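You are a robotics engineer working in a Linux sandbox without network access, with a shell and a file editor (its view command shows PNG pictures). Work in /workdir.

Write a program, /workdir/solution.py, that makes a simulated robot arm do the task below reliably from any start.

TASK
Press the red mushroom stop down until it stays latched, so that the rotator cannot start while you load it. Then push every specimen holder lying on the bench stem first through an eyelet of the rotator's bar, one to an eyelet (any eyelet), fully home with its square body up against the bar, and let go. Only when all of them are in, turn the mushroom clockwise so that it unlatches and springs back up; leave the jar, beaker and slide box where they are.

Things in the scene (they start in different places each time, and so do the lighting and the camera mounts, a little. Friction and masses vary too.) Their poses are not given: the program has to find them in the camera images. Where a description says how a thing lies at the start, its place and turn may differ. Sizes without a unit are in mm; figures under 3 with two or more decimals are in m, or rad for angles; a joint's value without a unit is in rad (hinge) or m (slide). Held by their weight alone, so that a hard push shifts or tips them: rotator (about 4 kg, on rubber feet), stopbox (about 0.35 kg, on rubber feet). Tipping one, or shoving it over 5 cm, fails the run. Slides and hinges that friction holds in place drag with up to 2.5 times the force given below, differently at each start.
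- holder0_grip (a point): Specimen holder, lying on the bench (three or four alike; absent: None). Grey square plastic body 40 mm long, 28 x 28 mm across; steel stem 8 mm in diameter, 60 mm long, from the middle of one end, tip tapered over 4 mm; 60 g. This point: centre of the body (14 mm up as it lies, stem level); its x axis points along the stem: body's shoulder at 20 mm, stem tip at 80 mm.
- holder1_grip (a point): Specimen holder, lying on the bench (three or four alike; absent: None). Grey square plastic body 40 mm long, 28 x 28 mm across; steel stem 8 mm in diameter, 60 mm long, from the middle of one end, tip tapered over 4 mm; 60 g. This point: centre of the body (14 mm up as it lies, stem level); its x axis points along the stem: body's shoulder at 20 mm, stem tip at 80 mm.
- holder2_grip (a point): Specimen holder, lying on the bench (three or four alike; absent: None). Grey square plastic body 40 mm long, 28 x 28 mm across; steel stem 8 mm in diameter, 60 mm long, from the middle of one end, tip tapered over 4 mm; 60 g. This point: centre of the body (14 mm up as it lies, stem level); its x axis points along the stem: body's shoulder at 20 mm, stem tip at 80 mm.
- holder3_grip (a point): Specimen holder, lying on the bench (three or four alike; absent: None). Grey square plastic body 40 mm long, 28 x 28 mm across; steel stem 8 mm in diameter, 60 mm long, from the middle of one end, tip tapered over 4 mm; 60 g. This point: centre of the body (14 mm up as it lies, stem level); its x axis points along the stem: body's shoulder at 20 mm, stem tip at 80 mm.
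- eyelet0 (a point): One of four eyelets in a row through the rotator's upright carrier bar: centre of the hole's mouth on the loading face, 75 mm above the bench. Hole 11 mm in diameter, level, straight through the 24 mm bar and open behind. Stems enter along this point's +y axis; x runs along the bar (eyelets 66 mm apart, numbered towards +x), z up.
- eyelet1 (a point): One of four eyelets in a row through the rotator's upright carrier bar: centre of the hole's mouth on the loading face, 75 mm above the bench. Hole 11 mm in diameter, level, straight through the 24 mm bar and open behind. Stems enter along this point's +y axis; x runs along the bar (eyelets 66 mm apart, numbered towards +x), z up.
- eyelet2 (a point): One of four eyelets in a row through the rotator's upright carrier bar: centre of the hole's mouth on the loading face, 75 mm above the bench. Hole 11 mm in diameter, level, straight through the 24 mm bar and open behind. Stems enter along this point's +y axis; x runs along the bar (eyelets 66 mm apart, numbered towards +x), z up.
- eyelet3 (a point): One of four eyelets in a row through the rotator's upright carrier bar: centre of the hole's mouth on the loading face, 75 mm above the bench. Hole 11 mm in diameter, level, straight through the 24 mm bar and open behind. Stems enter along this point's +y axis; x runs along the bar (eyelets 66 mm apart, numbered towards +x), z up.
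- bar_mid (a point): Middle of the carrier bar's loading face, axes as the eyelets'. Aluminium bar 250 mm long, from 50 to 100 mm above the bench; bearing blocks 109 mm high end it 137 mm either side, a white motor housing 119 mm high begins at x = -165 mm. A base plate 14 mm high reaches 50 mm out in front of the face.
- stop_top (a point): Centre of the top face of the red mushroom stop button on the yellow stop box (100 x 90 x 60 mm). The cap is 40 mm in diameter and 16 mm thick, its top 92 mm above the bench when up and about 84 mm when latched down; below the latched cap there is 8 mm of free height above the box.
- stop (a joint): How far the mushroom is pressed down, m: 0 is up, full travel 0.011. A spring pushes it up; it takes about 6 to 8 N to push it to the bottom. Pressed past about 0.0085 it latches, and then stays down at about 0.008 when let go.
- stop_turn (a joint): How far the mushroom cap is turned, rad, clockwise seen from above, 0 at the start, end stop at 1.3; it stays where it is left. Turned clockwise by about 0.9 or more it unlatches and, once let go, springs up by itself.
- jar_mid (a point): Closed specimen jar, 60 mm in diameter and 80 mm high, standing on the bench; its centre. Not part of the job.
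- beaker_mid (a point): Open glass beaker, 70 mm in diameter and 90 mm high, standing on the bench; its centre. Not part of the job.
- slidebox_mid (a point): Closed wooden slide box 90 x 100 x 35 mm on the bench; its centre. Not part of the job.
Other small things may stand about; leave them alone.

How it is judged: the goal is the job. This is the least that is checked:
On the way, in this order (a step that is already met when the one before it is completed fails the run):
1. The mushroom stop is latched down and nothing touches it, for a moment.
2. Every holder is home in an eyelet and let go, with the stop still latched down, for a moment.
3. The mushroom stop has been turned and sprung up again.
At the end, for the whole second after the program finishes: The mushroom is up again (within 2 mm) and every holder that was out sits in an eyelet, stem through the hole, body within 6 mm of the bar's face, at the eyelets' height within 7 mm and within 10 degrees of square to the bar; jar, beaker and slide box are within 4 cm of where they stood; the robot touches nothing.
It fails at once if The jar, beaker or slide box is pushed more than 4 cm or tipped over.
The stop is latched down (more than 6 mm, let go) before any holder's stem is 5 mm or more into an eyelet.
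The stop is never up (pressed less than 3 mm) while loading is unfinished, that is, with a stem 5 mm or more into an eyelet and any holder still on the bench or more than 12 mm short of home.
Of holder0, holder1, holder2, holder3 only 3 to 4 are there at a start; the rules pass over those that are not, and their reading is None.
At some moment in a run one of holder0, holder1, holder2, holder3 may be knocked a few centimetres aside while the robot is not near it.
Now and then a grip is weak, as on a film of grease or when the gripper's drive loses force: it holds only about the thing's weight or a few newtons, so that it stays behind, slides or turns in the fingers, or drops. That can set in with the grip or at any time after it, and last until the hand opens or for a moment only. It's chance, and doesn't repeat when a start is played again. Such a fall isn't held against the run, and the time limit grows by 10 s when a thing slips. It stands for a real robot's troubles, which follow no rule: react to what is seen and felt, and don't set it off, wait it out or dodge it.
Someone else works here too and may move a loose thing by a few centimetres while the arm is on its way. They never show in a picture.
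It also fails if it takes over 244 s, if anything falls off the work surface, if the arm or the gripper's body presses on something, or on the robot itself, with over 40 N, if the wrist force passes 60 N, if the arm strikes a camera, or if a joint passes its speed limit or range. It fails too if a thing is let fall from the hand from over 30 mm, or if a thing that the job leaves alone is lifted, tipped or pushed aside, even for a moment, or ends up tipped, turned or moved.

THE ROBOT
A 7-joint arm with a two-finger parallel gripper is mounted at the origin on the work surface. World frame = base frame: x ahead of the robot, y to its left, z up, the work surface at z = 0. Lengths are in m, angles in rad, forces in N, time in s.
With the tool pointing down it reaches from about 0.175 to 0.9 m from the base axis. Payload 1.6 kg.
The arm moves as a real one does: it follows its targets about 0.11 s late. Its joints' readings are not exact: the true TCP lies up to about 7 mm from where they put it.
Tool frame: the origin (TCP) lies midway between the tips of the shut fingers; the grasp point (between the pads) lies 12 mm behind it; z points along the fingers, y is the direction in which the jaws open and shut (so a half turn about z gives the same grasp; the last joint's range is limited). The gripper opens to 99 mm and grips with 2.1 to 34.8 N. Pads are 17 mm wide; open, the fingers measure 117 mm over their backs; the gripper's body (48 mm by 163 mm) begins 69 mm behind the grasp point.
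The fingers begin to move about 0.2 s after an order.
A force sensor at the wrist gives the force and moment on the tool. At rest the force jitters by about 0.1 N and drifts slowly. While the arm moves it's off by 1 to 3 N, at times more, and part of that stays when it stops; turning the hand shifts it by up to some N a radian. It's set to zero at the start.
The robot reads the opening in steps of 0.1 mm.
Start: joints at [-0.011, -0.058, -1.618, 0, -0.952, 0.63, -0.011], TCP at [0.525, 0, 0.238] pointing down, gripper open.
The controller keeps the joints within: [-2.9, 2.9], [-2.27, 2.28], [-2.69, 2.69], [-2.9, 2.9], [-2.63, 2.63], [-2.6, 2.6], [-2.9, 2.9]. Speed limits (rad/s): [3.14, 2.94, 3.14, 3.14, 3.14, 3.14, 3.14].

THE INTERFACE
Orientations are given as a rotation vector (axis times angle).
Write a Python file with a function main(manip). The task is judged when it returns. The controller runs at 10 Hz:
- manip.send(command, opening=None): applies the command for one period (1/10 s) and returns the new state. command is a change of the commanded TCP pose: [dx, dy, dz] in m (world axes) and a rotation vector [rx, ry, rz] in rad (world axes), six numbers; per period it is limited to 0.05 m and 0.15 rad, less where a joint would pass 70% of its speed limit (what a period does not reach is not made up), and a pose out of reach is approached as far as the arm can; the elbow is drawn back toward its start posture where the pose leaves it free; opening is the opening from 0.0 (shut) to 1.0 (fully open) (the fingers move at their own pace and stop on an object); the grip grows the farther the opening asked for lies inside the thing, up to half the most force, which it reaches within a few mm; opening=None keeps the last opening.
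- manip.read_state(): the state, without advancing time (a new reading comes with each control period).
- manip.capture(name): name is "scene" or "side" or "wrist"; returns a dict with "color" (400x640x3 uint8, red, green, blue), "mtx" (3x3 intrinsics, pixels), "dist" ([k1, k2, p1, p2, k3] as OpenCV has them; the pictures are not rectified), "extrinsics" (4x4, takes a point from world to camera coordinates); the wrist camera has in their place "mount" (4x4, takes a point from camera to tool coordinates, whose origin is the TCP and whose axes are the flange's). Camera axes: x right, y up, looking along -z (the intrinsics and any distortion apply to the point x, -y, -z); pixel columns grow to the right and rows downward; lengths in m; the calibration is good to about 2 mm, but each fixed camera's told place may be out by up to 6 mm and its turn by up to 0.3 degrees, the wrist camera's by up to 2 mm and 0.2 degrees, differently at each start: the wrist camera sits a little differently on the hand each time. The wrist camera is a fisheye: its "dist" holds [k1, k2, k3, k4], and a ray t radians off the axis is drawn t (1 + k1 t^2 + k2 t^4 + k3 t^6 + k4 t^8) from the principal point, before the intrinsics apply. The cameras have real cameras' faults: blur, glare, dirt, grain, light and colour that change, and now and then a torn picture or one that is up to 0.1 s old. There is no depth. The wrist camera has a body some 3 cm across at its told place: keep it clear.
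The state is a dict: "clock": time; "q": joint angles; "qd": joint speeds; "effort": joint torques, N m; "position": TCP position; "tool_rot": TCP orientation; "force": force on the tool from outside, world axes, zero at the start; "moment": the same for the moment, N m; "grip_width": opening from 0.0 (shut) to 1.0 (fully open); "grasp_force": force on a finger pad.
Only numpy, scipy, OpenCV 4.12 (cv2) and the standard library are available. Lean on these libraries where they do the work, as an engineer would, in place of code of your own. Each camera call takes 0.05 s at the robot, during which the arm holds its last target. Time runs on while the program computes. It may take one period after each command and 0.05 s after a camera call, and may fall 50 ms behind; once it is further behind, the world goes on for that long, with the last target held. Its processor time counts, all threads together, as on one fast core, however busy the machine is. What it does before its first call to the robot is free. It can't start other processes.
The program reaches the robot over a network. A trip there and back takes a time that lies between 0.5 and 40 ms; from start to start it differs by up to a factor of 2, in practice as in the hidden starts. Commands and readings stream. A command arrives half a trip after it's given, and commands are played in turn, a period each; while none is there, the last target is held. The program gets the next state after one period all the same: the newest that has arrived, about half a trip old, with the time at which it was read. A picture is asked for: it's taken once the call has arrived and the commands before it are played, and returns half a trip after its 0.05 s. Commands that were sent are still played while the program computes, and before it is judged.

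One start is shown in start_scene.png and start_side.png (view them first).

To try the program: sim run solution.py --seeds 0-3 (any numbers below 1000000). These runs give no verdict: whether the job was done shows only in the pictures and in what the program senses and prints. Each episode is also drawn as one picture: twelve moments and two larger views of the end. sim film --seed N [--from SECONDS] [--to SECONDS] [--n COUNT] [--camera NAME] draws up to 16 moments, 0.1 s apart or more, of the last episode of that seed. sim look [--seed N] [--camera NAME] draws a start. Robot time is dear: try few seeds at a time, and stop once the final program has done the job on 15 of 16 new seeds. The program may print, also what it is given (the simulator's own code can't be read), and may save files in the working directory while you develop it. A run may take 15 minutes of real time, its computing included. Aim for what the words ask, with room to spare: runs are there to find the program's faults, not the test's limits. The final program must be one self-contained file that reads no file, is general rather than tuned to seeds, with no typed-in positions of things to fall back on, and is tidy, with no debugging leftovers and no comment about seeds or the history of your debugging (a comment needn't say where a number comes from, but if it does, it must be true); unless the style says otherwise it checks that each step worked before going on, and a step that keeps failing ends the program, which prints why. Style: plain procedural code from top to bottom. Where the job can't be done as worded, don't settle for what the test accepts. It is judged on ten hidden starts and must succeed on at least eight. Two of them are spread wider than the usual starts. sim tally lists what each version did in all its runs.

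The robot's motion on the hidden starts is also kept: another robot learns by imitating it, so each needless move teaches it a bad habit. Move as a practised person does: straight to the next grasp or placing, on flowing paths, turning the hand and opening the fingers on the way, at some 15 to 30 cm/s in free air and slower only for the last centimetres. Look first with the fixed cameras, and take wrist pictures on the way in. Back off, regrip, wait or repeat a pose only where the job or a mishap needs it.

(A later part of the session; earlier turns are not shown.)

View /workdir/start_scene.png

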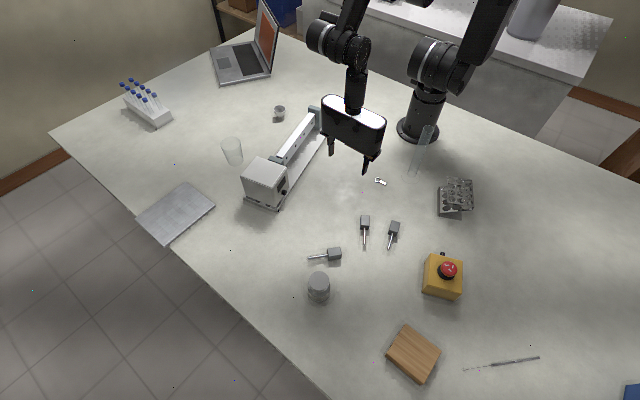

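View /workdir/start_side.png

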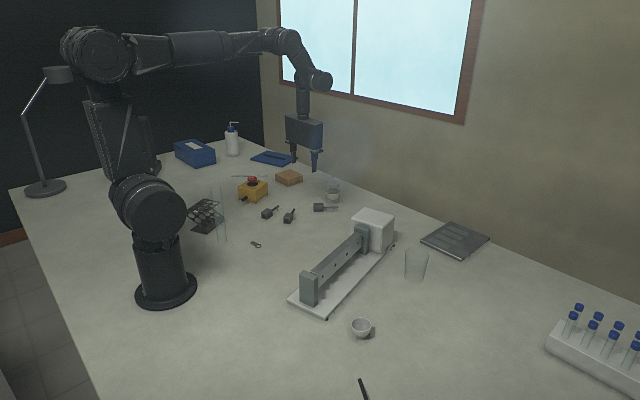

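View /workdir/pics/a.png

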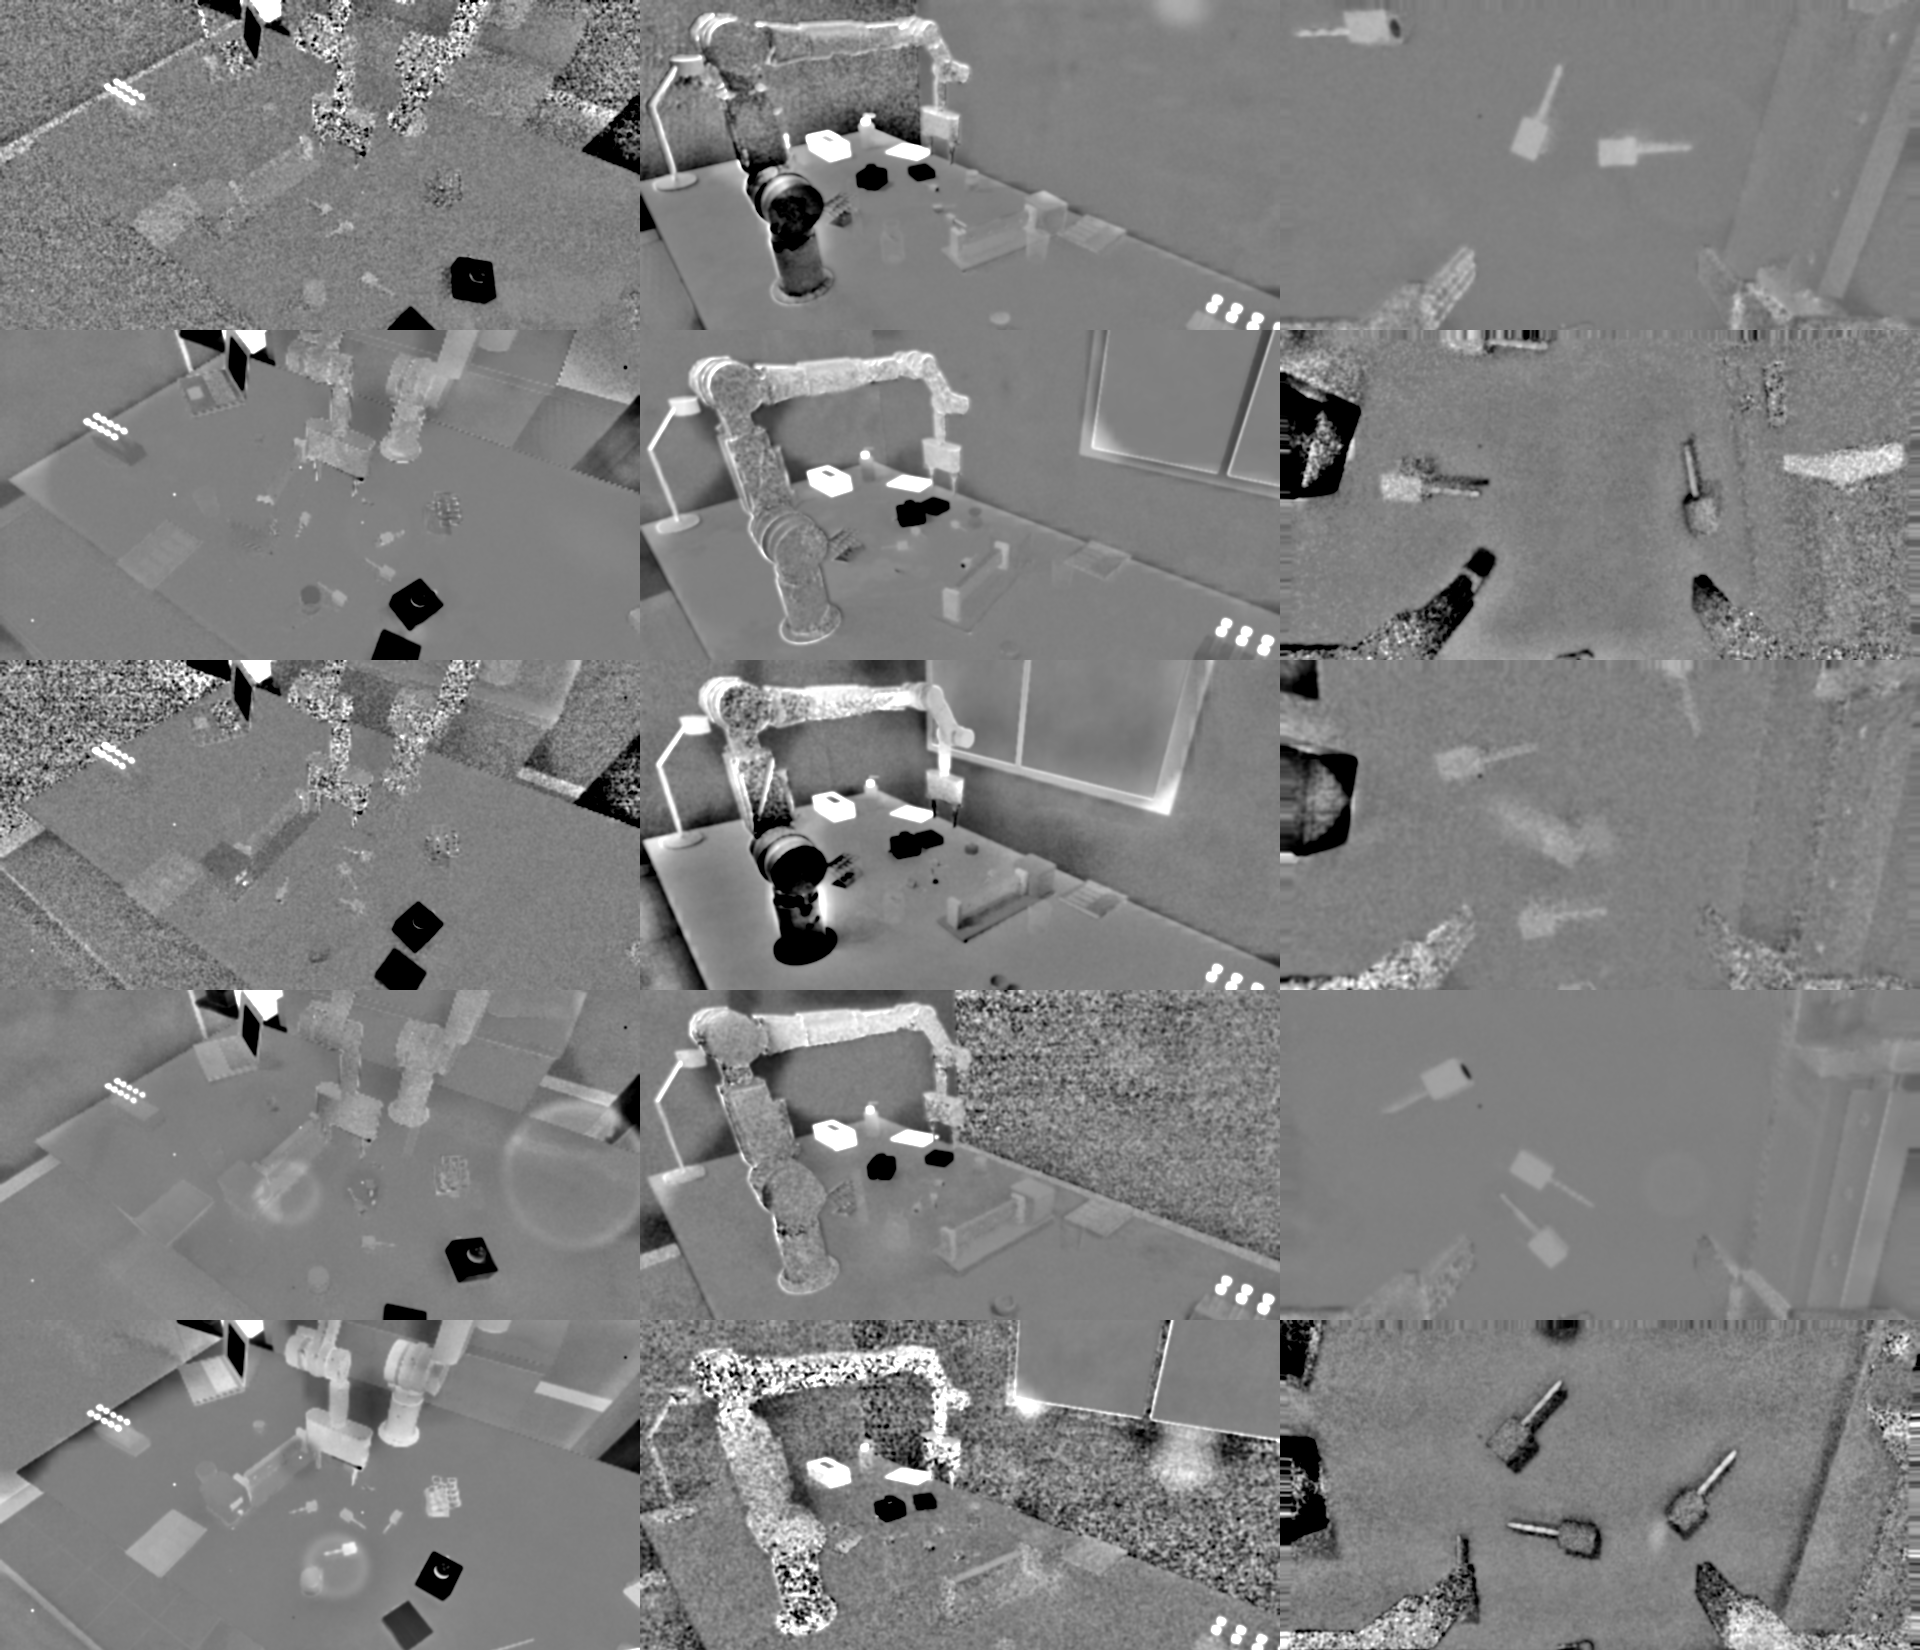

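```bash
cd /workdir; python3 - <<'E'
s=open('per.py').read()
s=s.replace('''    slope = [cv2.Sobel(log, -1, dx, 1 - dx, scale=0.125) for dx in (1, 0)]
    strength = cv2.magnitude(*slope) + (0.03 if name == "wrist" else 0.06)
''','''    red, green, blue = cv2.split(cv2.GaussianBlur(color, (7, 7), 1.2) + 0.2 * float(gray.mean()))
    warmth = cv2.log((red + green) / (2 * blue))
    warmth -= np.median(warmth[::8, ::8])
    # Holders are a little bluer than the bench and their shadows are not; it shows only from close by.
    tone = log + 5 * warmth if name == "wrist" else log
    slope = [cv2.Sobel(tone, -1, dx, 1 - dx, scale=0.125) for dx in (1, 0)]
    strength = cv2.magnitude(*slope) + 0.06
''').replace("log=log, clear","log=log, warmth=warmth, redness=cv2.log(red / green), clear")
s=s[:s.index('def holder_blobs')]+'''def holder_blobs(view):
    """Places on the bench that are darker than their surroundings over a holder body's width."""
    cell = 0.003
    to_bench = np.array([[cell, 0, 0], [0, cell, -REACH[1]], [0, 0, HALF_BODY], [0, 0, 1]])
    size = int(REACH[1] / cell), int(2 * REACH[1] / cell)
    log, grey = (cv2.warpPerspective(image, view["P"] @ to_bench, size,
                                     flags=cv2.INTER_LINEAR | cv2.WARP_INVERSE_MAP)
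                 for image in (view["log"], view["clear"] * (abs(view["warmth"]) < 0.25)))
    dark = cv2.morphologyEx(log, cv2.MORPH_BLACKHAT, np.ones((27, 27))) * grey
    dark = cv2.morphologyEx(dark, cv2.MORPH_OPEN, cv2.getStructuringElement(cv2.MORPH_ELLIPSE, (7, 7)))
    cells = peaks(cv2.GaussianBlur(dark, (0, 0), 3) - cv2.blur(dark, (27, 27)) - 0.04, 11, 40)
    points = np.insert(cells, 2, 1, axis=1) @ to_bench[:3].T
    return points[in_reach(points)]


def holder_model(view, pose, spacing=0.004):
    return make_model(view, pose, holder_outline, HOLDER[:1], spacing)


def fit_holder(view, point):
    """The best-matching holder lying near a point, at any yaw, and its match."""
    fits = []
    for yaw in np.arange(6) * np.pi / 3:
        pose = np.r_[point, yaw, 0]
        fits.append(refine(view, holder_model(view, pose, 0.014), pose,
                           [0.0035, 0.0035, 0, np.pi / 21, 0], [4, 4, 0, 3, 0], rounds=1))
    fits.sort(key=lambda fit: -fit[1])
    fits = [refine(view, holder_model(view, pose), pose, [0.002, 0.002, 0, 0.04, 0])
            for pose, _ in fits[:2]]
    return max(fits, key=lambda fit: fit[1])


def feats(view,pose):
    model=holder_model(view,pose)
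    P=view["P"]@frame(pose)
    g=sample(view["edges"][0],project(P,model["points"])[None])[0]
    W=model["weights"].reshape(len(g),2,-1)*len(g)
    r=np.einsum('pk,pke->pe',g,W);rim=(abs(W).sum(1)[:,model["is_rim"]].sum(1)>0);r=r.sum(1)
    stem=model["points"][:,0]>SHOULDER+.001
    top=sample(view["log"],project(P,np.stack(np.meshgrid(np.linspace(-.012,.012,5),np.linspace(-.006,.006,3),[.012]),-1)[:,:,0]))
    a=np.linspace(0,2*np.pi,40,endpoint=False);ring=np.c_[.03+.075*np.cos(a),.045*np.sin(a),0*a][None]
    rl=sample(view["log"],project(P,ring));re=np.linalg.norm(sample(view["edges"][0],project(P,ring)),axis=2)
    return [r[rim&~stem].mean(),r[stem].mean(),np.percentile(r[rim],25),np.median(rl)-top.mean(),top.std(),np.median(re),np.median(abs(rl-np.median(rl)))]
'''
open('per.py','w').write(s)
E
cat > t2.py <<'E'
from t1 import *
np.set_printoptions(precision=2,suppress=True,linewidth=200)
O=pickle.load(open('d/t1.pkl','rb'));rows=[]
for i in range(48):
    V=views(i);R=O[i][0];V=[blank_out(v,frame(R),ROTATOR[:4]) for v in V]
    H=[]
    for v in V:
        h=[]
        for p,s in sorted((fit_holder(v,p) for p in holder_blobs(v)),key=lambda f:-f[1]):
            if all(np.linalg.norm(p[:2]-q[:2])>.025 for q,_ in h):h.append((p,s))
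        H.append(h)
    for k,v in enumerate(V):
        for p,s in H[k]:
            ag=sum(any(np.linalg.norm(p[:2]-q[:2])<.025 and abs(wrap(p[3]-q[3]))<.3 for q,_ in H[j]) for j in range(3) if j!=k)
            c=project(v['P'],p[:3]+.03*heading(p[3]));z=1 if k==2 else 2.5
            im=cv2.warpAffine(br(v['color']),np.array([[z,0,60-z*c[0]],[0,z,60-z*c[1]]]),(120,120))
            for x in (project(v['P']@frame(p),holder_model(v,p)['points'])-c)*z+60:cv2.circle(im,tuple(np.round(x).astype(int).tolist()),0,(0,255,0))
            rows.append(dict(i=i,k=k,p=p,s=s,ag=ag,f=np.array(feats(v,p)),im=im))
pickle.dump(rows,open('d/t2.pkl','wb'))
E
cat > t3.py <<'E'
from t1 import *
np.set_printoptions(precision=2,suppress=True,linewidth=200)
rows=pickle.load(open('d/t2.pkl','rb'))
for k in range(3):
    R=[r for r in rows if r['k']==k];F=np.array([np.r_[r['s'],r['f']] for r in R]);y=np.array([r['ag']>0 for r in R])
    print(k,y.sum(),len(y));print(np.percentile(F[y],[1,5,50,95,99],axis=0));print(np.percentile(F[~y],[1,5,50,95,99],axis=0))
    for r in R:
        f=r['f'];r['q']=min(f[0],f[1]+.15)+f[2]*.5-.5*(f[4]+f[6])/max(f[3],.05)
    R.sort(key=lambda r:-r['q']);L=[]
    for r in R[(115 if k==0 else 70):][:96]:
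        im=r['im'].copy();cv2.putText(im,'%d:%d'%(r['i'],r['q']*100),(0,12),0,.45,(0,0,255) if r['ag'] else (255,0,0));L.append(im)
    if k==0:A=L
    if k==2:mos(A+L,16,'a')
E
OMP_NUM_THREADS=1 python3 t2.py; python3 t3.py
```

View /workdir/pics/a.png

```text
0 240 1327
[[ 0.18  0.07  0.01 -0.19 -0.03  0.    0.02  0.01]
 [ 0.24  0.12  0.07 -0.06  0.08  0.    0.06  0.01]
 [ 0.48  0.55  0.46  0.43  0.39  0.02  0.1   0.02]
 [ 0.59  0.66  0.62  0.58  0.51  0.14  0.22  0.14]
 [ 0.63  0.68  0.67  0.61  0.63  0.2   0.42  0.2 ]]
[[ 0.16 -0.07 -0.02 -0.52 -0.17  0.    0.02  0.01]
 [ 0.2   0.02  0.01 -0.23 -0.01  0.01  0.05  0.01]
 [ 0.33  0.26  0.24  0.03  0.25  0.06  0.15  0.09]
 [ 0.45  0.43  0.61  0.28  0.61  0.23  0.48  0.29]
 [ 0.49  0.47  0.65  0.36  3.83  1.62  0.57  0.37]]
1 198 1406
[[ 0.25  0.06  0.03 -0.07  0.03  0.01  0.02  0.01]
 [ 0.3   0.22  0.22  0.01  0.13  0.01  0.06  0.01]
 [ 0.57  0.67  0.55  0.55  0.44  0.04  0.19  0.03]
 [ 0.66  0.73  0.69  0.66  0.56  0.11  0.45  0.16]
 [ 0.69  0.75  0.73  0.69  0.65  0.16  0.51  0.21]]
[[ 0.22 -0.01 -0.02 -0.42 -0.27  0.01  0.03  0.01]
 [ 0.24  0.06  0.04 -0.22 -0.13  0.02  0.08  0.02]
 [ 0.38  0.27  0.38  0.12  0.22  0.07  0.3   0.13]
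 [ 0.5   0.53  0.7   0.38  0.61  0.21  0.58  0.44]
 [ 0.54  0.7   0.76  0.47  0.83  0.29  0.65  0.56]]
2 205 503
[[ 0.12  0.01 -0.06 -0.08  0.02  0.    0.    0.01]
 [ 0.15  0.04  0.06 -0.05  0.1   0.01  0.03  0.02]
 [ 0.4   0.43  0.43  0.32  0.44  0.03  0.08  0.06]
 [ 0.59  0.62  0.65  0.57  0.88  0.24  0.19  0.31]
 [ 0.65  0.67  0.71  0.63  1.48  0.97  0.23  0.41]]
[[ 0.06 -0.07 -0.04 -0.17 -0.35  0.01  0.    0.02]
 [ 0.08 -0.   -0.   -0.11 -0.09  0.02  0.    0.03]
 [ 0.2   0.11  0.2   0.    0.16  0.08  0.09  0.11]
 [ 0.34  0.32  0.54  0.11  0.65  0.31  0.22  0.44]
 [ 0.4   0.49  0.63  0.2   1.09  1.01  0.27  0.77]]
```

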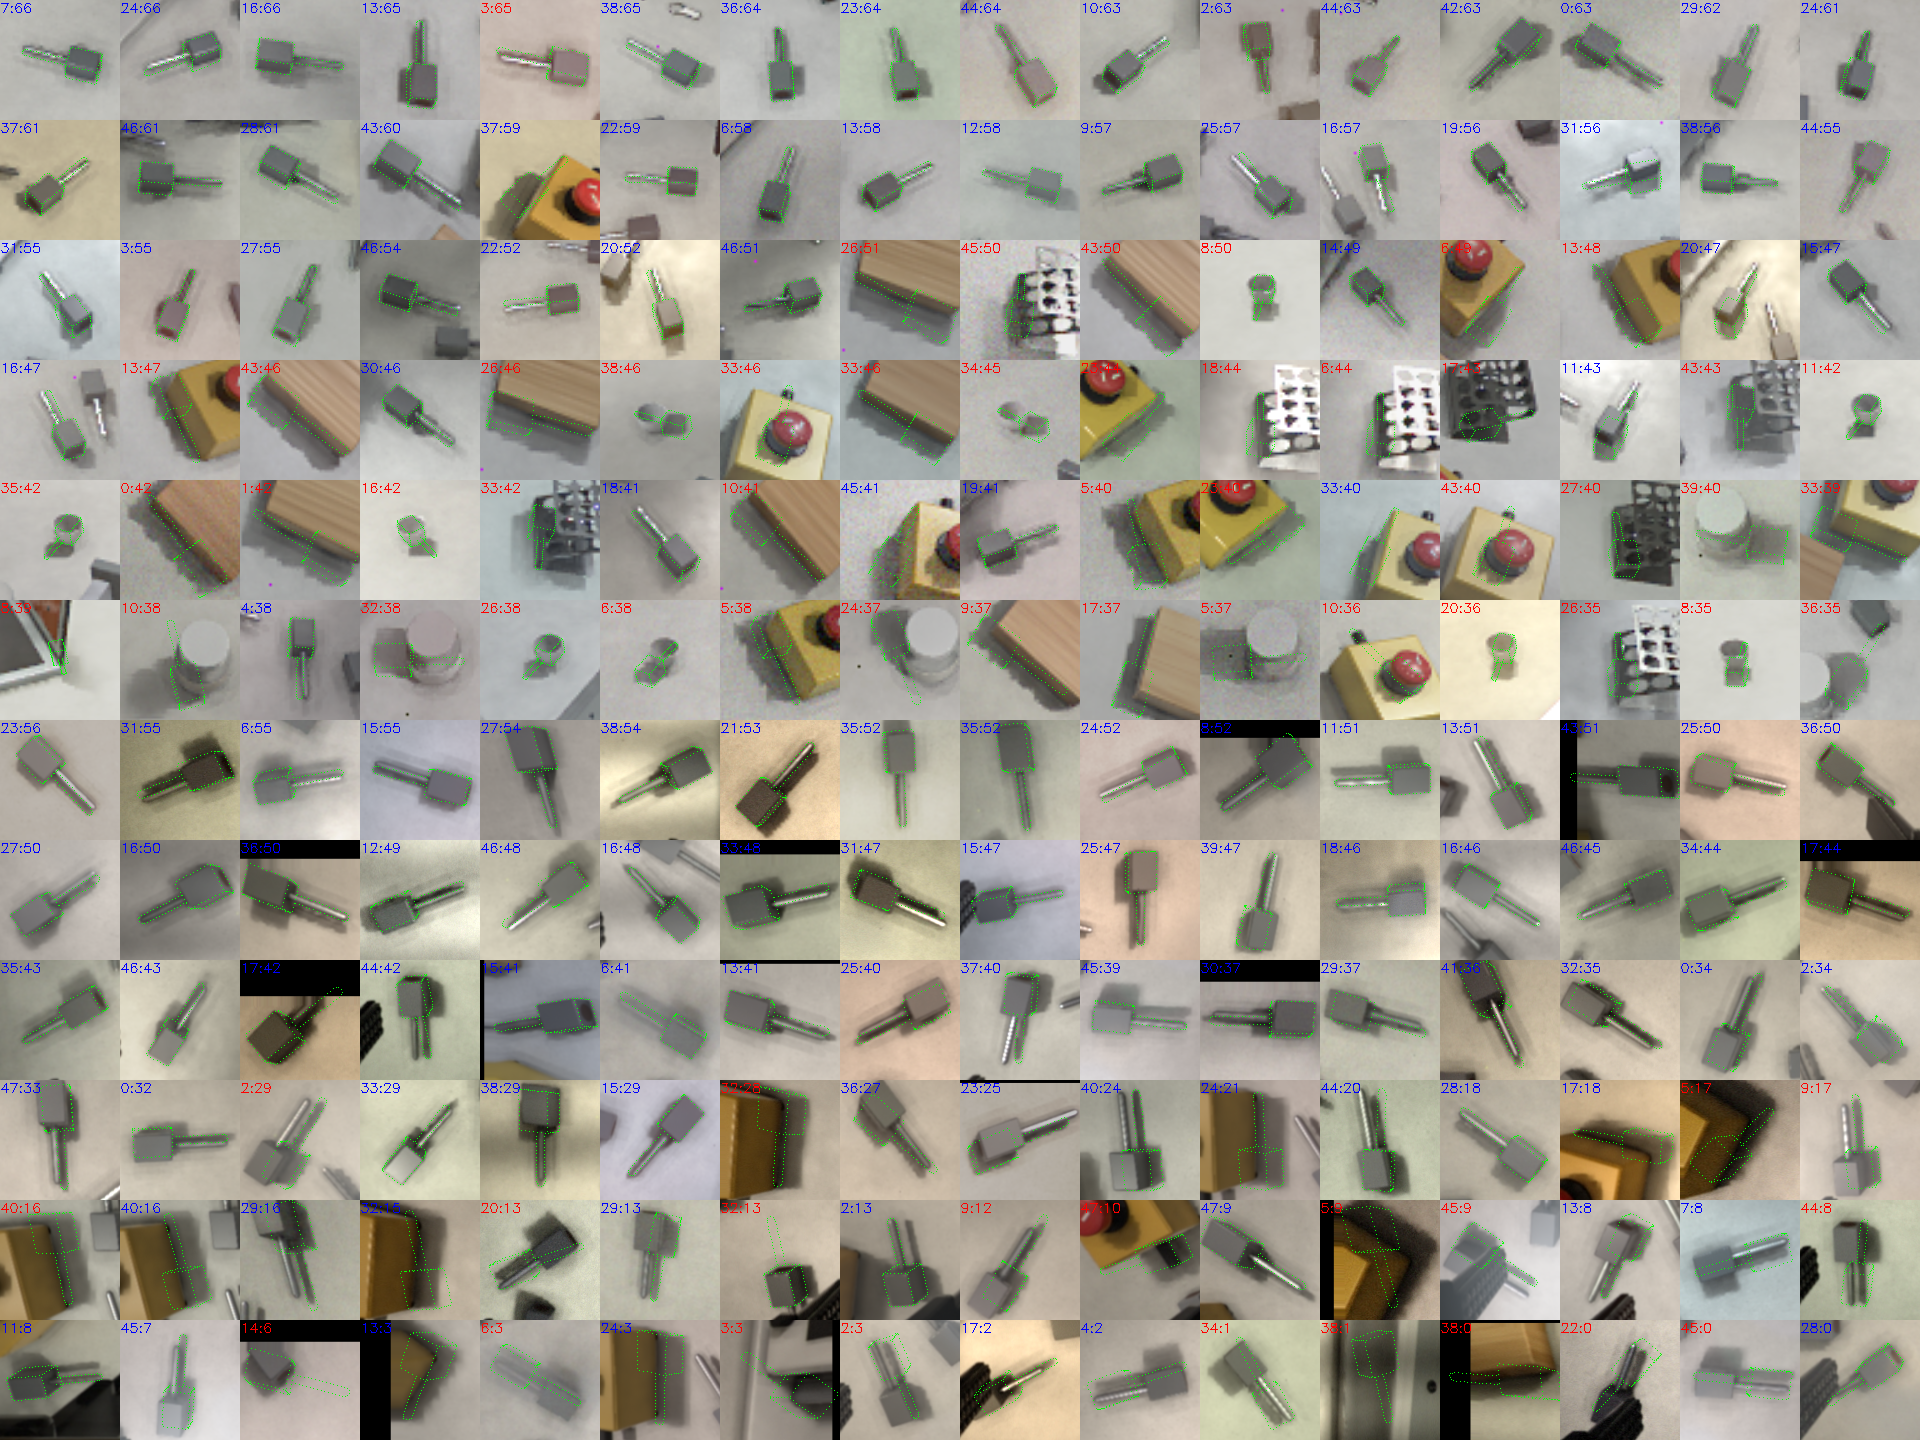

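```bash
cd /workdir; python3 - <<'E'
s=open('per.py').read()
a=s.index('    slope = [cv2.Sobel(tone');b=s.index('    view = dict(name')
s=s[:a]+'''    fine = edge_field(tone, 0.06)
    coarse = edge_field(cv2.GaussianBlur(tone, (11, 11), 2.5), 0.03) if name == "wrist" else fine
    clear[cv2.dilate(np.uint8(abs(warmth) > 0.3), np.ones((3, 3))) > 0] = 0
'''+s[b:]
s=s.replace("edges=[edges, cv2.GaussianBlur(edges, (9, 9), 2)]","edges=[fine, coarse]")
s=s.replace('def make_view','''def edge_field(tone, knee):
    """The gradient, its length squashed to below 1 so that faint edges count as well."""
    slope = [cv2.Sobel(tone, -1, dx, 1 - dx, scale=0.125) for dx in (1, 0)]
    strength = cv2.magnitude(*slope) + knee
    return cv2.merge([part / strength for part in slope])


def make_view''')
s=s.replace("counts=2, rounds=4)","counts=2, rounds=4, blurred=False)").replace('blurred=level == 0 and view["name"] == "wrist"','blurred')
s=s.replace("[4, 4, 0, 3, 0], rounds=1))","[4, 4, 0, 3, 0], 1, blurred=True))")
s=s.replace('''    fits = [refine(view, holder_model(view, pose), pose, [0.002, 0.002, 0, 0.04, 0])
            for pose, _ in fits[:2]]
    return max(fits, key=lambda fit: fit[1])
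''','''    return max((track_holder(view, pose) for pose, _ in fits[:2]), key=lambda fit: fit[1])
''').replace('def fit_holder','''def track_holder(view, pose):
    """Refine the pose of a lying holder that is already known to about a centimetre."""
    if view["name"] != "wrist":
        return refine(view, holder_model(view, pose), pose, [0.002, 0.002, 0, 0.04, 0])
    pose, _ = refine(view, holder_model(view, pose, 0.008), pose, [0.0012, 0.0012, 0, 0.025, 0], 8, 1)
    return refine(view, holder_model(view, pose), pose, [0.0006, 0.0006, 0, 0.012, 0])


def fit_holder''')
open('per.py','w').write(s)
E
OMP_NUM_THREADS=1 python3 t2.py; sed -i 's/115 if k==0 else 70/135 if k==0 else 85/' t3.py; python3 t3.py >/dev/null
```

View /workdir/pics/a.png

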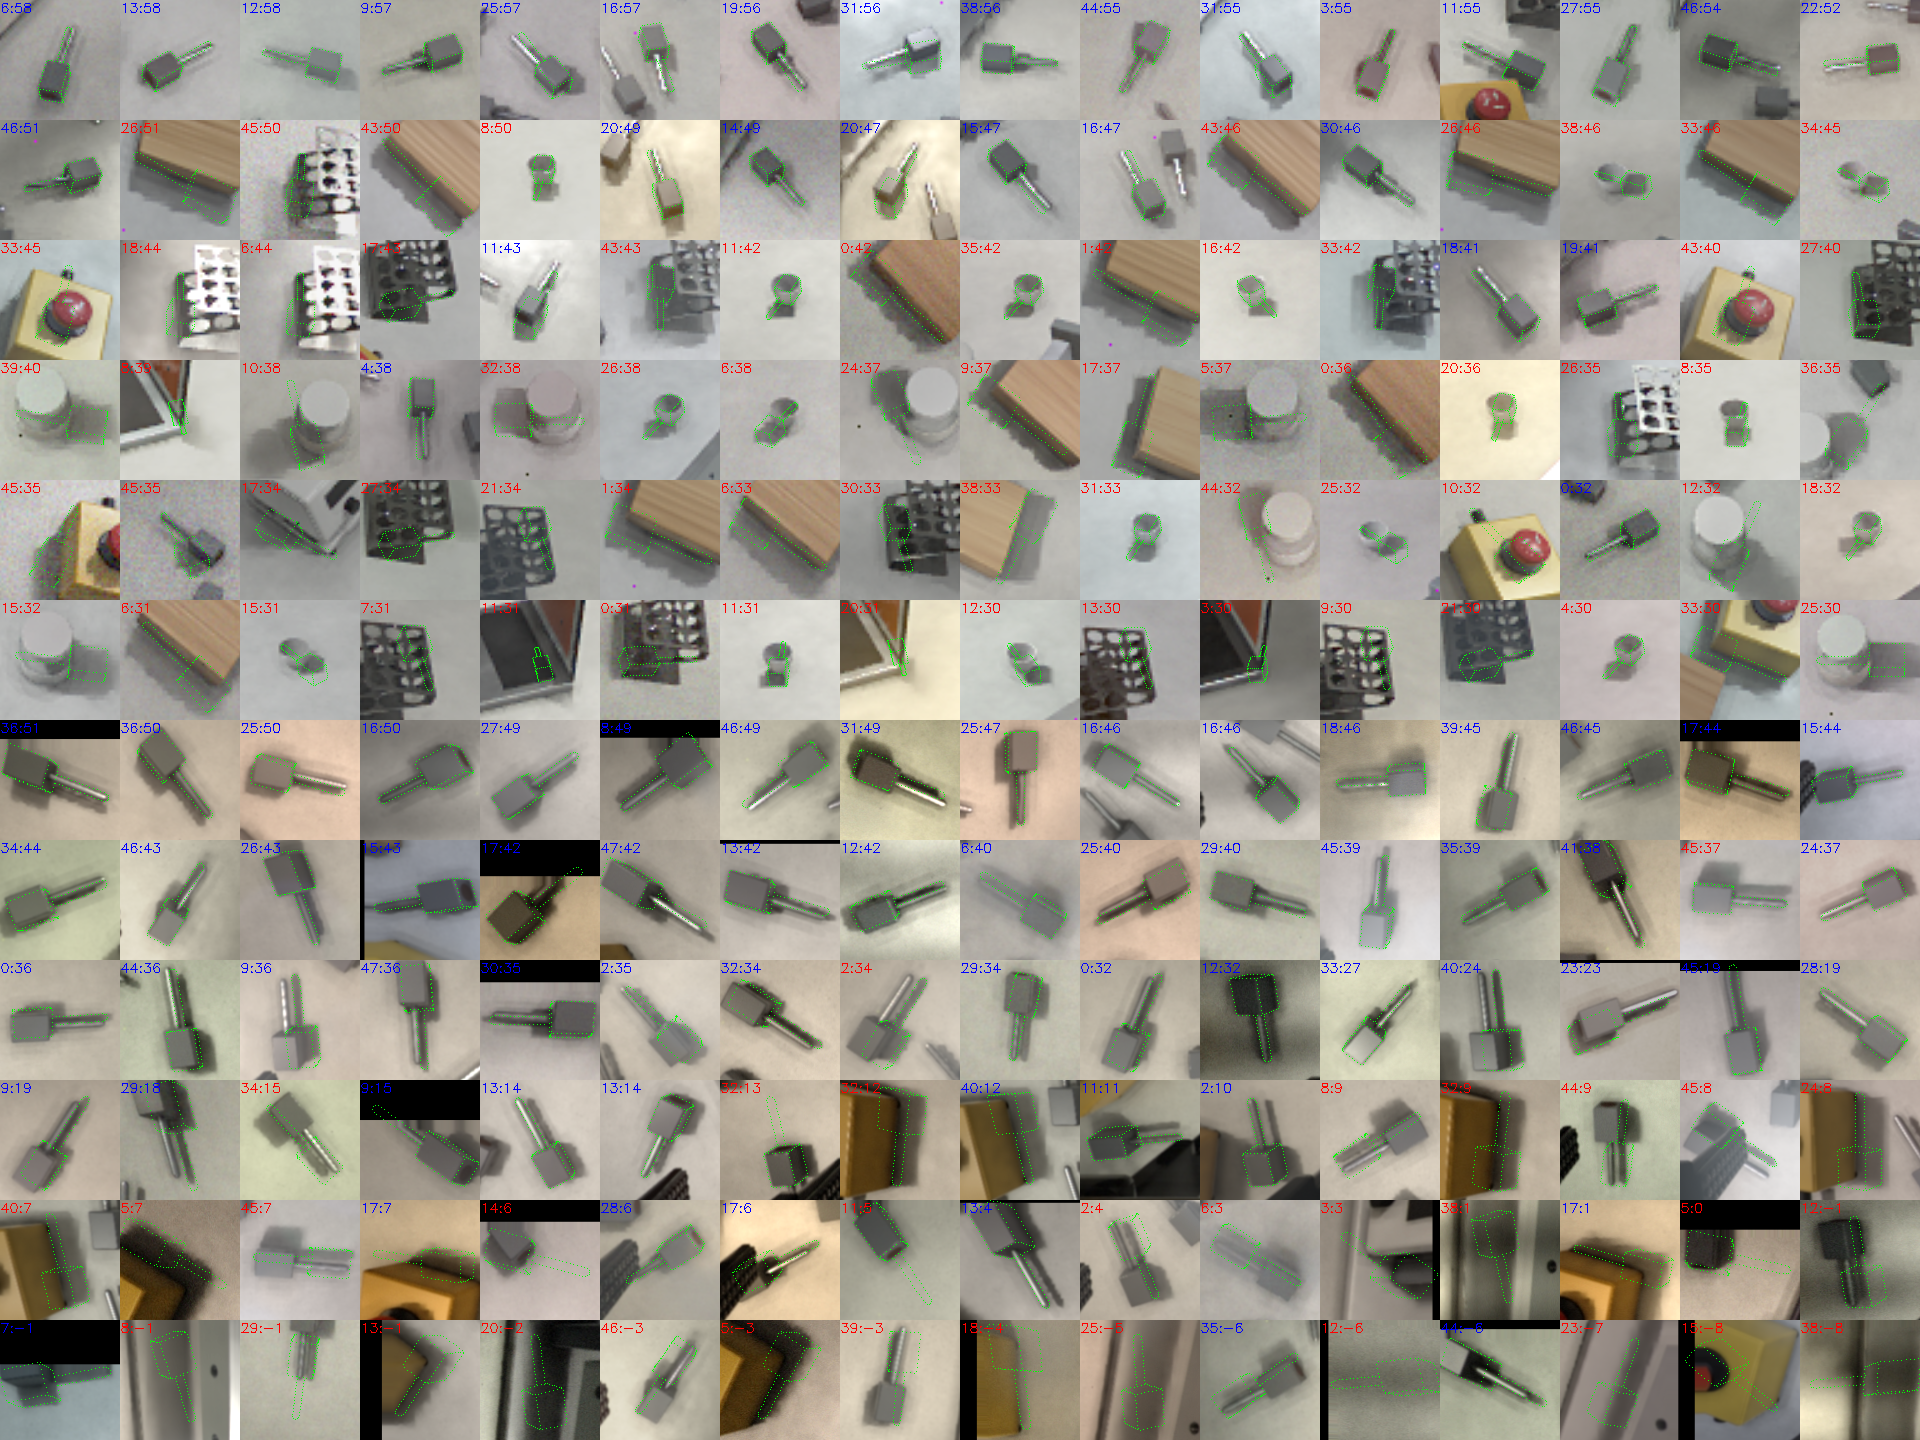

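```bash
cd /workdir; python3 - <<'E'
s=open('per.py').read()
s=s.replace('''    clear[cv2.dilate(np.uint8(abs(warmth) > 0.3), np.ones((3, 3))) > 0] = 0
''','''    coloured = cv2.erode(np.uint8(abs(warmth) > (0.3 if name == "wrist" else 0.15)), np.ones((7, 7)))
    clear[cv2.dilate(coloured, np.ones((9, 9))) > 0] = 0
''').replace('view["clear"] * (abs(view["warmth"]) < 0.25)','view["clear"]').replace("log, grey =","log, clear =").replace("* grey","* clear")
s=s.replace('''[0.002, 0.002, 0, 0.04, 0])
    pose''','''[0.002, 0.002, 0, 0.04, 0], [5, 5, 0, 2, 0])
    pose''')
s+='''

def evidence(view, pose):
    """Above zero if the view shows a holder lying there, below if not, zero if it cannot tell."""
    model, matrix = holder_model(view, pose), view["P"] @ frame(pose)
    pixels = project(matrix, model["points"])[None]
    shown = (sample(view["clear"], pixels)[0] > 0) & model["on_rim"]
    on_stem = model["points"][:, 0] > SHOULDER + MM
    if shown.sum() < 0.75 * model["on_rim"].sum() or not (shown & on_stem).any():
        return 0.0
    rim = (sample(view["edges"][0], pixels)[0] * model["normals"]).sum(1)
    top_face = grid([0.006, 0.006, 0, 0, 0], [2, 1, 0, 0, 0])[None, :, :3] + [0, 0, 0.012]
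    angles = np.linspace(0, 2 * np.pi, 40)
    around = np.dstack([0.03 + 0.075 * np.cos(angles), 0.045 * np.sin(angles), 0 * angles])
    top, bench = (sample(view["log"], project(matrix, points)) for points in (top_face, around))
    contrast = np.median(bench) - top.mean()
    mottle = (top.std() + np.median(abs(bench - np.median(bench)))) / max(contrast, 0.2)
    outline = min(rim[shown & ~on_stem].mean(), rim[shown & on_stem].mean() + 0.15)
    return max(outline + 0.5 * np.percentile(rim[shown], 25) - 0.5 * mottle - DOUBT[view["name"]], -0.15)


DOUBT = dict(scene=0.38, side=0.5, wrist=0.2)


def find_holders(views, rotator):
    """The holders lying on the loading side of the rotator, as (pose, evidence), surest first."""
    views = [blank_out(view, frame(rotator), ROTATOR[:4]) for view in views]
    found = []
    for view in views:
        for point in holder_blobs(view):
            known = any(np.linalg.norm(point - pose[:3]) < 0.025 and sure > 0 for pose, sure in found)
            if known or apply(np.linalg.inv(frame(rotator)), point)[1] > 0:
                continue
            pose, _ = fit_holder(view, point)
            sure = evidence(view, pose)
            if sure > -0.1:
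                sure += sum(evidence(other, track_holder(other, pose)[0])
                            for other in views if other is not view)
                found.append((pose, sure))
    holders = []
    for pose, sure in sorted(found, key=lambda fit: -fit[1]):
        if all(np.linalg.norm(pose[:3] - other[:3]) > 0.028 for other, _ in holders):
            holders.append((pose, sure))
    return holders


def find_cap(view, height):
    """Centre and radius of the red cap's top, taken to be at the given height; None if unseen."""
    red, green, blue = cv2.split(cv2.log(cv2.GaussianBlur(view["color"], (5, 5), 0.8)
                                         + 0.2 * float(view["color"].mean())))
    redness = red - green - 0.7 * np.maximum(green - blue, 0)
    redness -= np.median(redness[::8, ::8])
    best = (0, None)
    for seed in peaks(cv2.blur(redness, (9, 9)) - 0.08, 25, 12):
        if not in_reach(back_project(view, seed, height)):
            continue
        low = np.maximum(seed - 90, 0)
        patch = redness[low[1]:seed[1] + 90, low[0]:seed[0] + 90]
        level = cv2.getRectSubPix(redness, (7, 7), seed.astype(float)).mean()
        contours, _ = cv2.findContours(np.uint8(patch > 0.5 * level), cv2.RETR_EXTERNAL,
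                                       cv2.CHAIN_APPROX_NONE, offset=low.tolist())
        contour = max(contours, key=lambda c: cv2.pointPolygonTest(c, seed.astype(float), True))
        rim = np.float32(back_project(view, cv2.convexHull(contour)[:, 0], height - 0.008)[:, :2] / MM)
        centre, outer = cv2.minEnclosingCircle(rim)
        radius = np.sqrt(cv2.contourArea(rim) / np.pi)
        if abs(radius * MM - CAP_RADIUS) < 0.008 and radius > 0.75 * outer and level > best[0]:
            best = level, (np.r_[np.multiply(centre, MM), height], radius * MM)
    return best[1]
'''
s=s.replace("dict(points=points, is_rim=is_rim,","dict(points=points, normals=normals, is_rim=is_rim, on_rim=is_rim[edge],").replace(" redness=cv2.log(red / green),","")
open('per.py','w').write(s)
E
cat > t4.py <<'E'
from t1 import *
np.set_printoptions(precision=3,suppress=True,linewidth=200)
O=pickle.load(open('d/t1.pkl','rb'));G={}
for i in range(48):
    V=views(i);R=O[i][0];t=time.process_time();H=find_holders(V,R);t=time.process_time()-t
    G[i]=[p for p,s in H if s>.12]
    print(i,'%.2f'%t,[int(s*100) for p,s in H[:6]],find_cap(V[0],.092),[(1e3*apply(np.linalg.inv(frame(R)),p[:3])[:2]).astype(int).tolist()+[int(np.degrees(wrap(p[3]-R[3])))] for p in G[i] if apply(np.linalg.inv(frame(R)),p[:3])[1]>-.14])
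A=np.vstack(list(G.values()));print(A.min(0),A.max(0))
pickle.dump(G,open('d/G.pkl','wb'))
res={}
for i in range(48):
    v=views(i)[2];w=v['warmth'];nz=np.median(abs(cv2.Sobel(w,-1,1,0,scale=.125))[20:240,100:500])
    for name,E in dict(k5=edge_field(v['log']+5*w,.06),k12=edge_field(v['log']+12*w,.1),k25=edge_field(v['log']+25*w,.2),sum=(edge_field(v['log'],.04)+edge_field(w,.004+2*nz))/2,sum2=(edge_field(v['log'],.04)+2*edge_field(w,.003+4*nz))/3).items():
        u=dict(v,edges=[E*v['clear'][...,None]]*2)
        for j,p in enumerate(G[i]):
            if sample(v['clear'],project(v['P']@frame(p),holder_model(v,p)['points'])[None]).mean()>.95:
                q,s=track_holder(u,p);res.setdefault(name,[]).append(np.r_[i,(q-p)[[0,1,3]],s,nz])
M=np.median([res[k] for k in res],axis=0)
for k,r in res.items():
    r=np.array(r);b=(np.linalg.norm((r-M)[:,1:3],axis=1)>.002)|(abs(r-M)[:,3]>.05);print(k,len(r),(abs(r[:,3])>.08).sum(),np.percentile(r[:,4],[0,5,50]),r[b,0],r[abs(r[:,3])>.08,0])
print(np.percentile(r[:,5],[0,50,100]))
E
OMP_NUM_THREADS=1 python3 t4.py
```

```text
0 2.15 [69, 64, 22, 0, -9, -21] (array([0.503, 0.453, 0.092]), np.float64(0.019857284847442043)) []
1 2.39 [134, 107, 82, 62, 0, 0] (array([0.603, 0.31 , 0.092]), np.float64(0.019138802198133565)) [[-104, -103, 178]]
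2 1.82 [113, 81, 42, 32, 0, -15] (array([0.413, 0.38 , 0.092]), np.float64(0.019114752952859314)) []
3 2.12 [120, 85, 83, 16, 0, -15] (array([0.362, 0.338, 0.092]), np.float64(0.02405687685541619)) []
4 1.46 [139, 122, 80, -22] (array([0.438, 0.481, 0.092]), np.float64(0.020366999886401584)) []
5 1.88 [162, 152, 137, 87, 0, -15] (array([0.567, 0.323, 0.092]), np.float64(0.0193111406544004)) [[105, -100, -107]]
6 1.71 [105, 99, 97, 58, -9, -15] (array([0.573, 0.313, 0.092]), np.float64(0.019575493377755212)) []
7 1.76 [120, 109, 75, 71, -15, -21] (array([0.511, 0.438, 0.092]), np.float64(0.02099244132666071)) []
8 2.14 [135, 135, 134, 0, -39] (array([0.547, 0.383, 0.092]), np.float64(0.019553729162043048)) []
9 2.46 [120, 113, 85, 82, 0, 0] (array([0.452, 0.452, 0.092]), np.float64(0.020024573680330733)) []
10 2.32 [135, 126, 67, 0, -14, -15] (array([0.439, 0.426, 0.092]), np.float64(0.019319979474426964)) []
11 1.98 [110, 70, 69, 28, 0, 0] (array([0.508, 0.286, 0.092]), np.float64(0.019631630901453184)) [[13, -138, -79]]
12 4.04 [82, 68, 52, 37, -15, -20] (array([0.468, 0.423, 0.092]), np.float64(0.019805128789821415)) []
13 1.68 [116, 70, 62, 34, 0, -15] (array([0.546, 0.368, 0.092]), np.float64(0.01941201147972365)) []
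14 1.93 [134, 76, 56, 0, -15, -20] (array([0.561, 0.396, 0.092]), np.float64(0.020048264511499558)) [[41, -104, -117]]
15 2.48 [160, 85, 83, 40, 0, 0] (array([0.487, 0.301, 0.092]), np.float64(0.019664772886616805)) [[-42, -122, -31]]
16 3.44 [100, 87, 75, 2, 0] (array([0.516, 0.418, 0.092]), np.float64(0.01890929597839881)) []
17 2.23 [132, 116, 75, 75, 3, 0] (array([0.477, 0.254, 0.092]), np.float64(0.01932448320591437)) []
18 1.60 [155, 97, 93, 0, 0, -9] (array([0.612, 0.343, 0.092]), np.float64(0.019375501981560704)) []
19 3.03 [142, 124, 100, 4, -15, -15] (array([0.567, 0.329, 0.092]), np.float64(0.01989217125747828)) []
20 2.25 [151, 139, 130, 83, -3, -15] (array([0.457, 0.367, 0.092]), np.float64(0.02113434798797878)) [[-176, -131, 10]]
21 2.15 [155, 146, 111, 97, 0, -13] (array([0.532, 0.355, 0.092]), np.float64(0.020146495754209487)) []
22 1.73 [127, 121, 114, 102, -12, -15] (array([0.49 , 0.488, 0.092]), np.float64(0.02024854570225379)) []
23 2.04 [113, 87, 86, 0, -15, -16] (array([0.476, 0.333, 0.092]), np.float64(0.019965013176457144)) []
24 1.77 [110, 86, 59, 57, 5, -15] (array([0.551, 0.32 , 0.092]), np.float64(0.01930388022489151)) []
25 2.29 [118, 95, 95, 94, 0, 0] (array([0.555, 0.351, 0.092]), np.float64(0.020087739730798384)) []
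26 2.04 [122, 96, 75, 0, 0, -16] (array([0.474, 0.385, 0.092]), np.float64(0.02026980723116997)) []
27 1.78 [99, 70, 33, -12, -15, -17] (array([0.453, 0.401, 0.092]), np.float64(0.020551350695116828)) []
28 2.22 [112, 69, 66, 0, 0, 0] (array([0.385, 0.288, 0.092]), np.float64(0.020626362670142534)) []
29 2.04 [94, 88, 80, 78, 0, 0] (array([0.394, 0.241, 0.092]), np.float64(0.02060502963525025)) []
30 2.47 [147, 136, 71, 0, 0, -9] (array([0.511, 0.381, 0.092]), np.float64(0.019956713746419125)) []
31 2.12 [114, 81, 73, 33, 8, 0] (array([0.495, 0.411, 0.092]), np.float64(0.019572399768889807)) []
32 1.99 [116, 95, 44, 8, 0, 0] (array([0.572, 0.32 , 0.092]), np.float64(0.01915529351604328)) []
33 2.80 [125, 104, 98, 0, 0, 0] (array([0.566, 0.344, 0.092]), np.float64(0.019630691093057012)) []
34 2.24 [131, 115, 111, 110, 0, -2] (array([0.43 , 0.348, 0.092]), np.float64(0.02138895397330571)) []
35 1.61 [124, 109, 57, -15] (array([0.378, 0.352, 0.092]), np.float64(0.020484935181307923)) []
36 1.55 [120, 113, 68, 0, -11, -18] (array([0.431, 0.272, 0.092]), np.float64(0.020435584328374296)) []
37 1.39 [115, 108, 98, 0, -10, -30] (array([0.501, 0.443, 0.092]), np.float64(0.020366559630588105)) [[-46, -103, -79]]
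38 3.51 [150, 140, 112, 94, 0, -15] (array([0.428, 0.423, 0.092]), np.float64(0.02066582812878813)) [[44, -98, -67]]
39 2.37 [152, 140, 135, 65, -13, -15] (array([0.62 , 0.372, 0.092]), np.float64(0.02030050529498589)) []
40 2.36 [143, 133, 105, 81, 0, 0] (array([0.507, 0.311, 0.092]), np.float64(0.01904521102028511)) [[-110, -134, -111]]
41 1.84 [151, 83, 79, -15] (array([0.548, 0.464, 0.092]), np.float64(0.02052177937386054)) []
42 2.01 [108, 101, 96, 0, -15] (array([0.412, 0.441, 0.092]), np.float64(0.021289305797654614)) []
43 2.04 [135, 85, 78, 0, -9, -23] (array([0.532, 0.381, 0.092]), np.float64(0.02007793832740474)) []
44 2.40 [90, 59, 19, -7, -16, -19] (array([0.459, 0.442, 0.092]), np.float64(0.023898890800341004)) []
45 2.48 [79, 76, 64, 62, 0, -1] (array([0.545, 0.395, 0.092]), np.float64(0.020304885038053076)) []
46 1.42 [80, 70, 27, 0, 0] (array([0.507, 0.415, 0.092]), np.float64(0.019895480875600953)) [[-62, -132, -76]]
47 1.97 [90, 61, 48, 45, 0, -3] (array([0.53 , 0.265, 0.092]), np.float64(0.02034209010564622)) []
[ 0.357 -0.147  0.014 -0.431  0.   ] [0.705 0.296 0.014 5.74  0.   ]
k5 126 14 [0.296 0.373 0.449] [ 0.  0.  1.  3.  3.  6.  7.  7.  9.  9. 11. 12. 13. 13. 14. 15. 17. 19. 20. 21. 22. 22. 23. 23. 25. 25. 25. 25. 27. 29. 29. 31. 32. 32. 33. 33. 33. 34. 34. 34. 39. 40. 42. 44. 46. 46. 47. 47.] [ 2.  3.  7.  9. 12. 19. 22. 25. 27. 28. 30. 31. 32. 35.]
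k12 126 13 [0.285 0.343 0.445] [13. 17. 25. 31. 32. 34. 46.] [ 2.  2.  6.  6.  9. 19. 22. 22. 25. 27. 28. 30. 32.]
k25 126 14 [0.253 0.282 0.441] [ 1.  2. 12. 14. 30. 31. 31.] [ 2.  6.  9. 19. 22. 22. 25. 27. 28. 30. 30. 32. 34. 40.]
sum 126 16 [0.181 0.26  0.373] [ 7.  9. 11. 20. 22. 23. 31. 31. 42. 44.] [ 2.  2.  3.  6.  9. 19. 22. 24. 25. 27. 28. 30. 31. 32. 34. 44.]
sum2 126 16 [0.185 0.24  0.409] [ 2.  5. 14. 24. 25. 30. 31. 32. 47.] [ 1.  2.  6.  6.  9. 19. 22. 22. 25. 27. 28. 30. 34. 40. 41. 47.]
[0.    0.    0.002]
```

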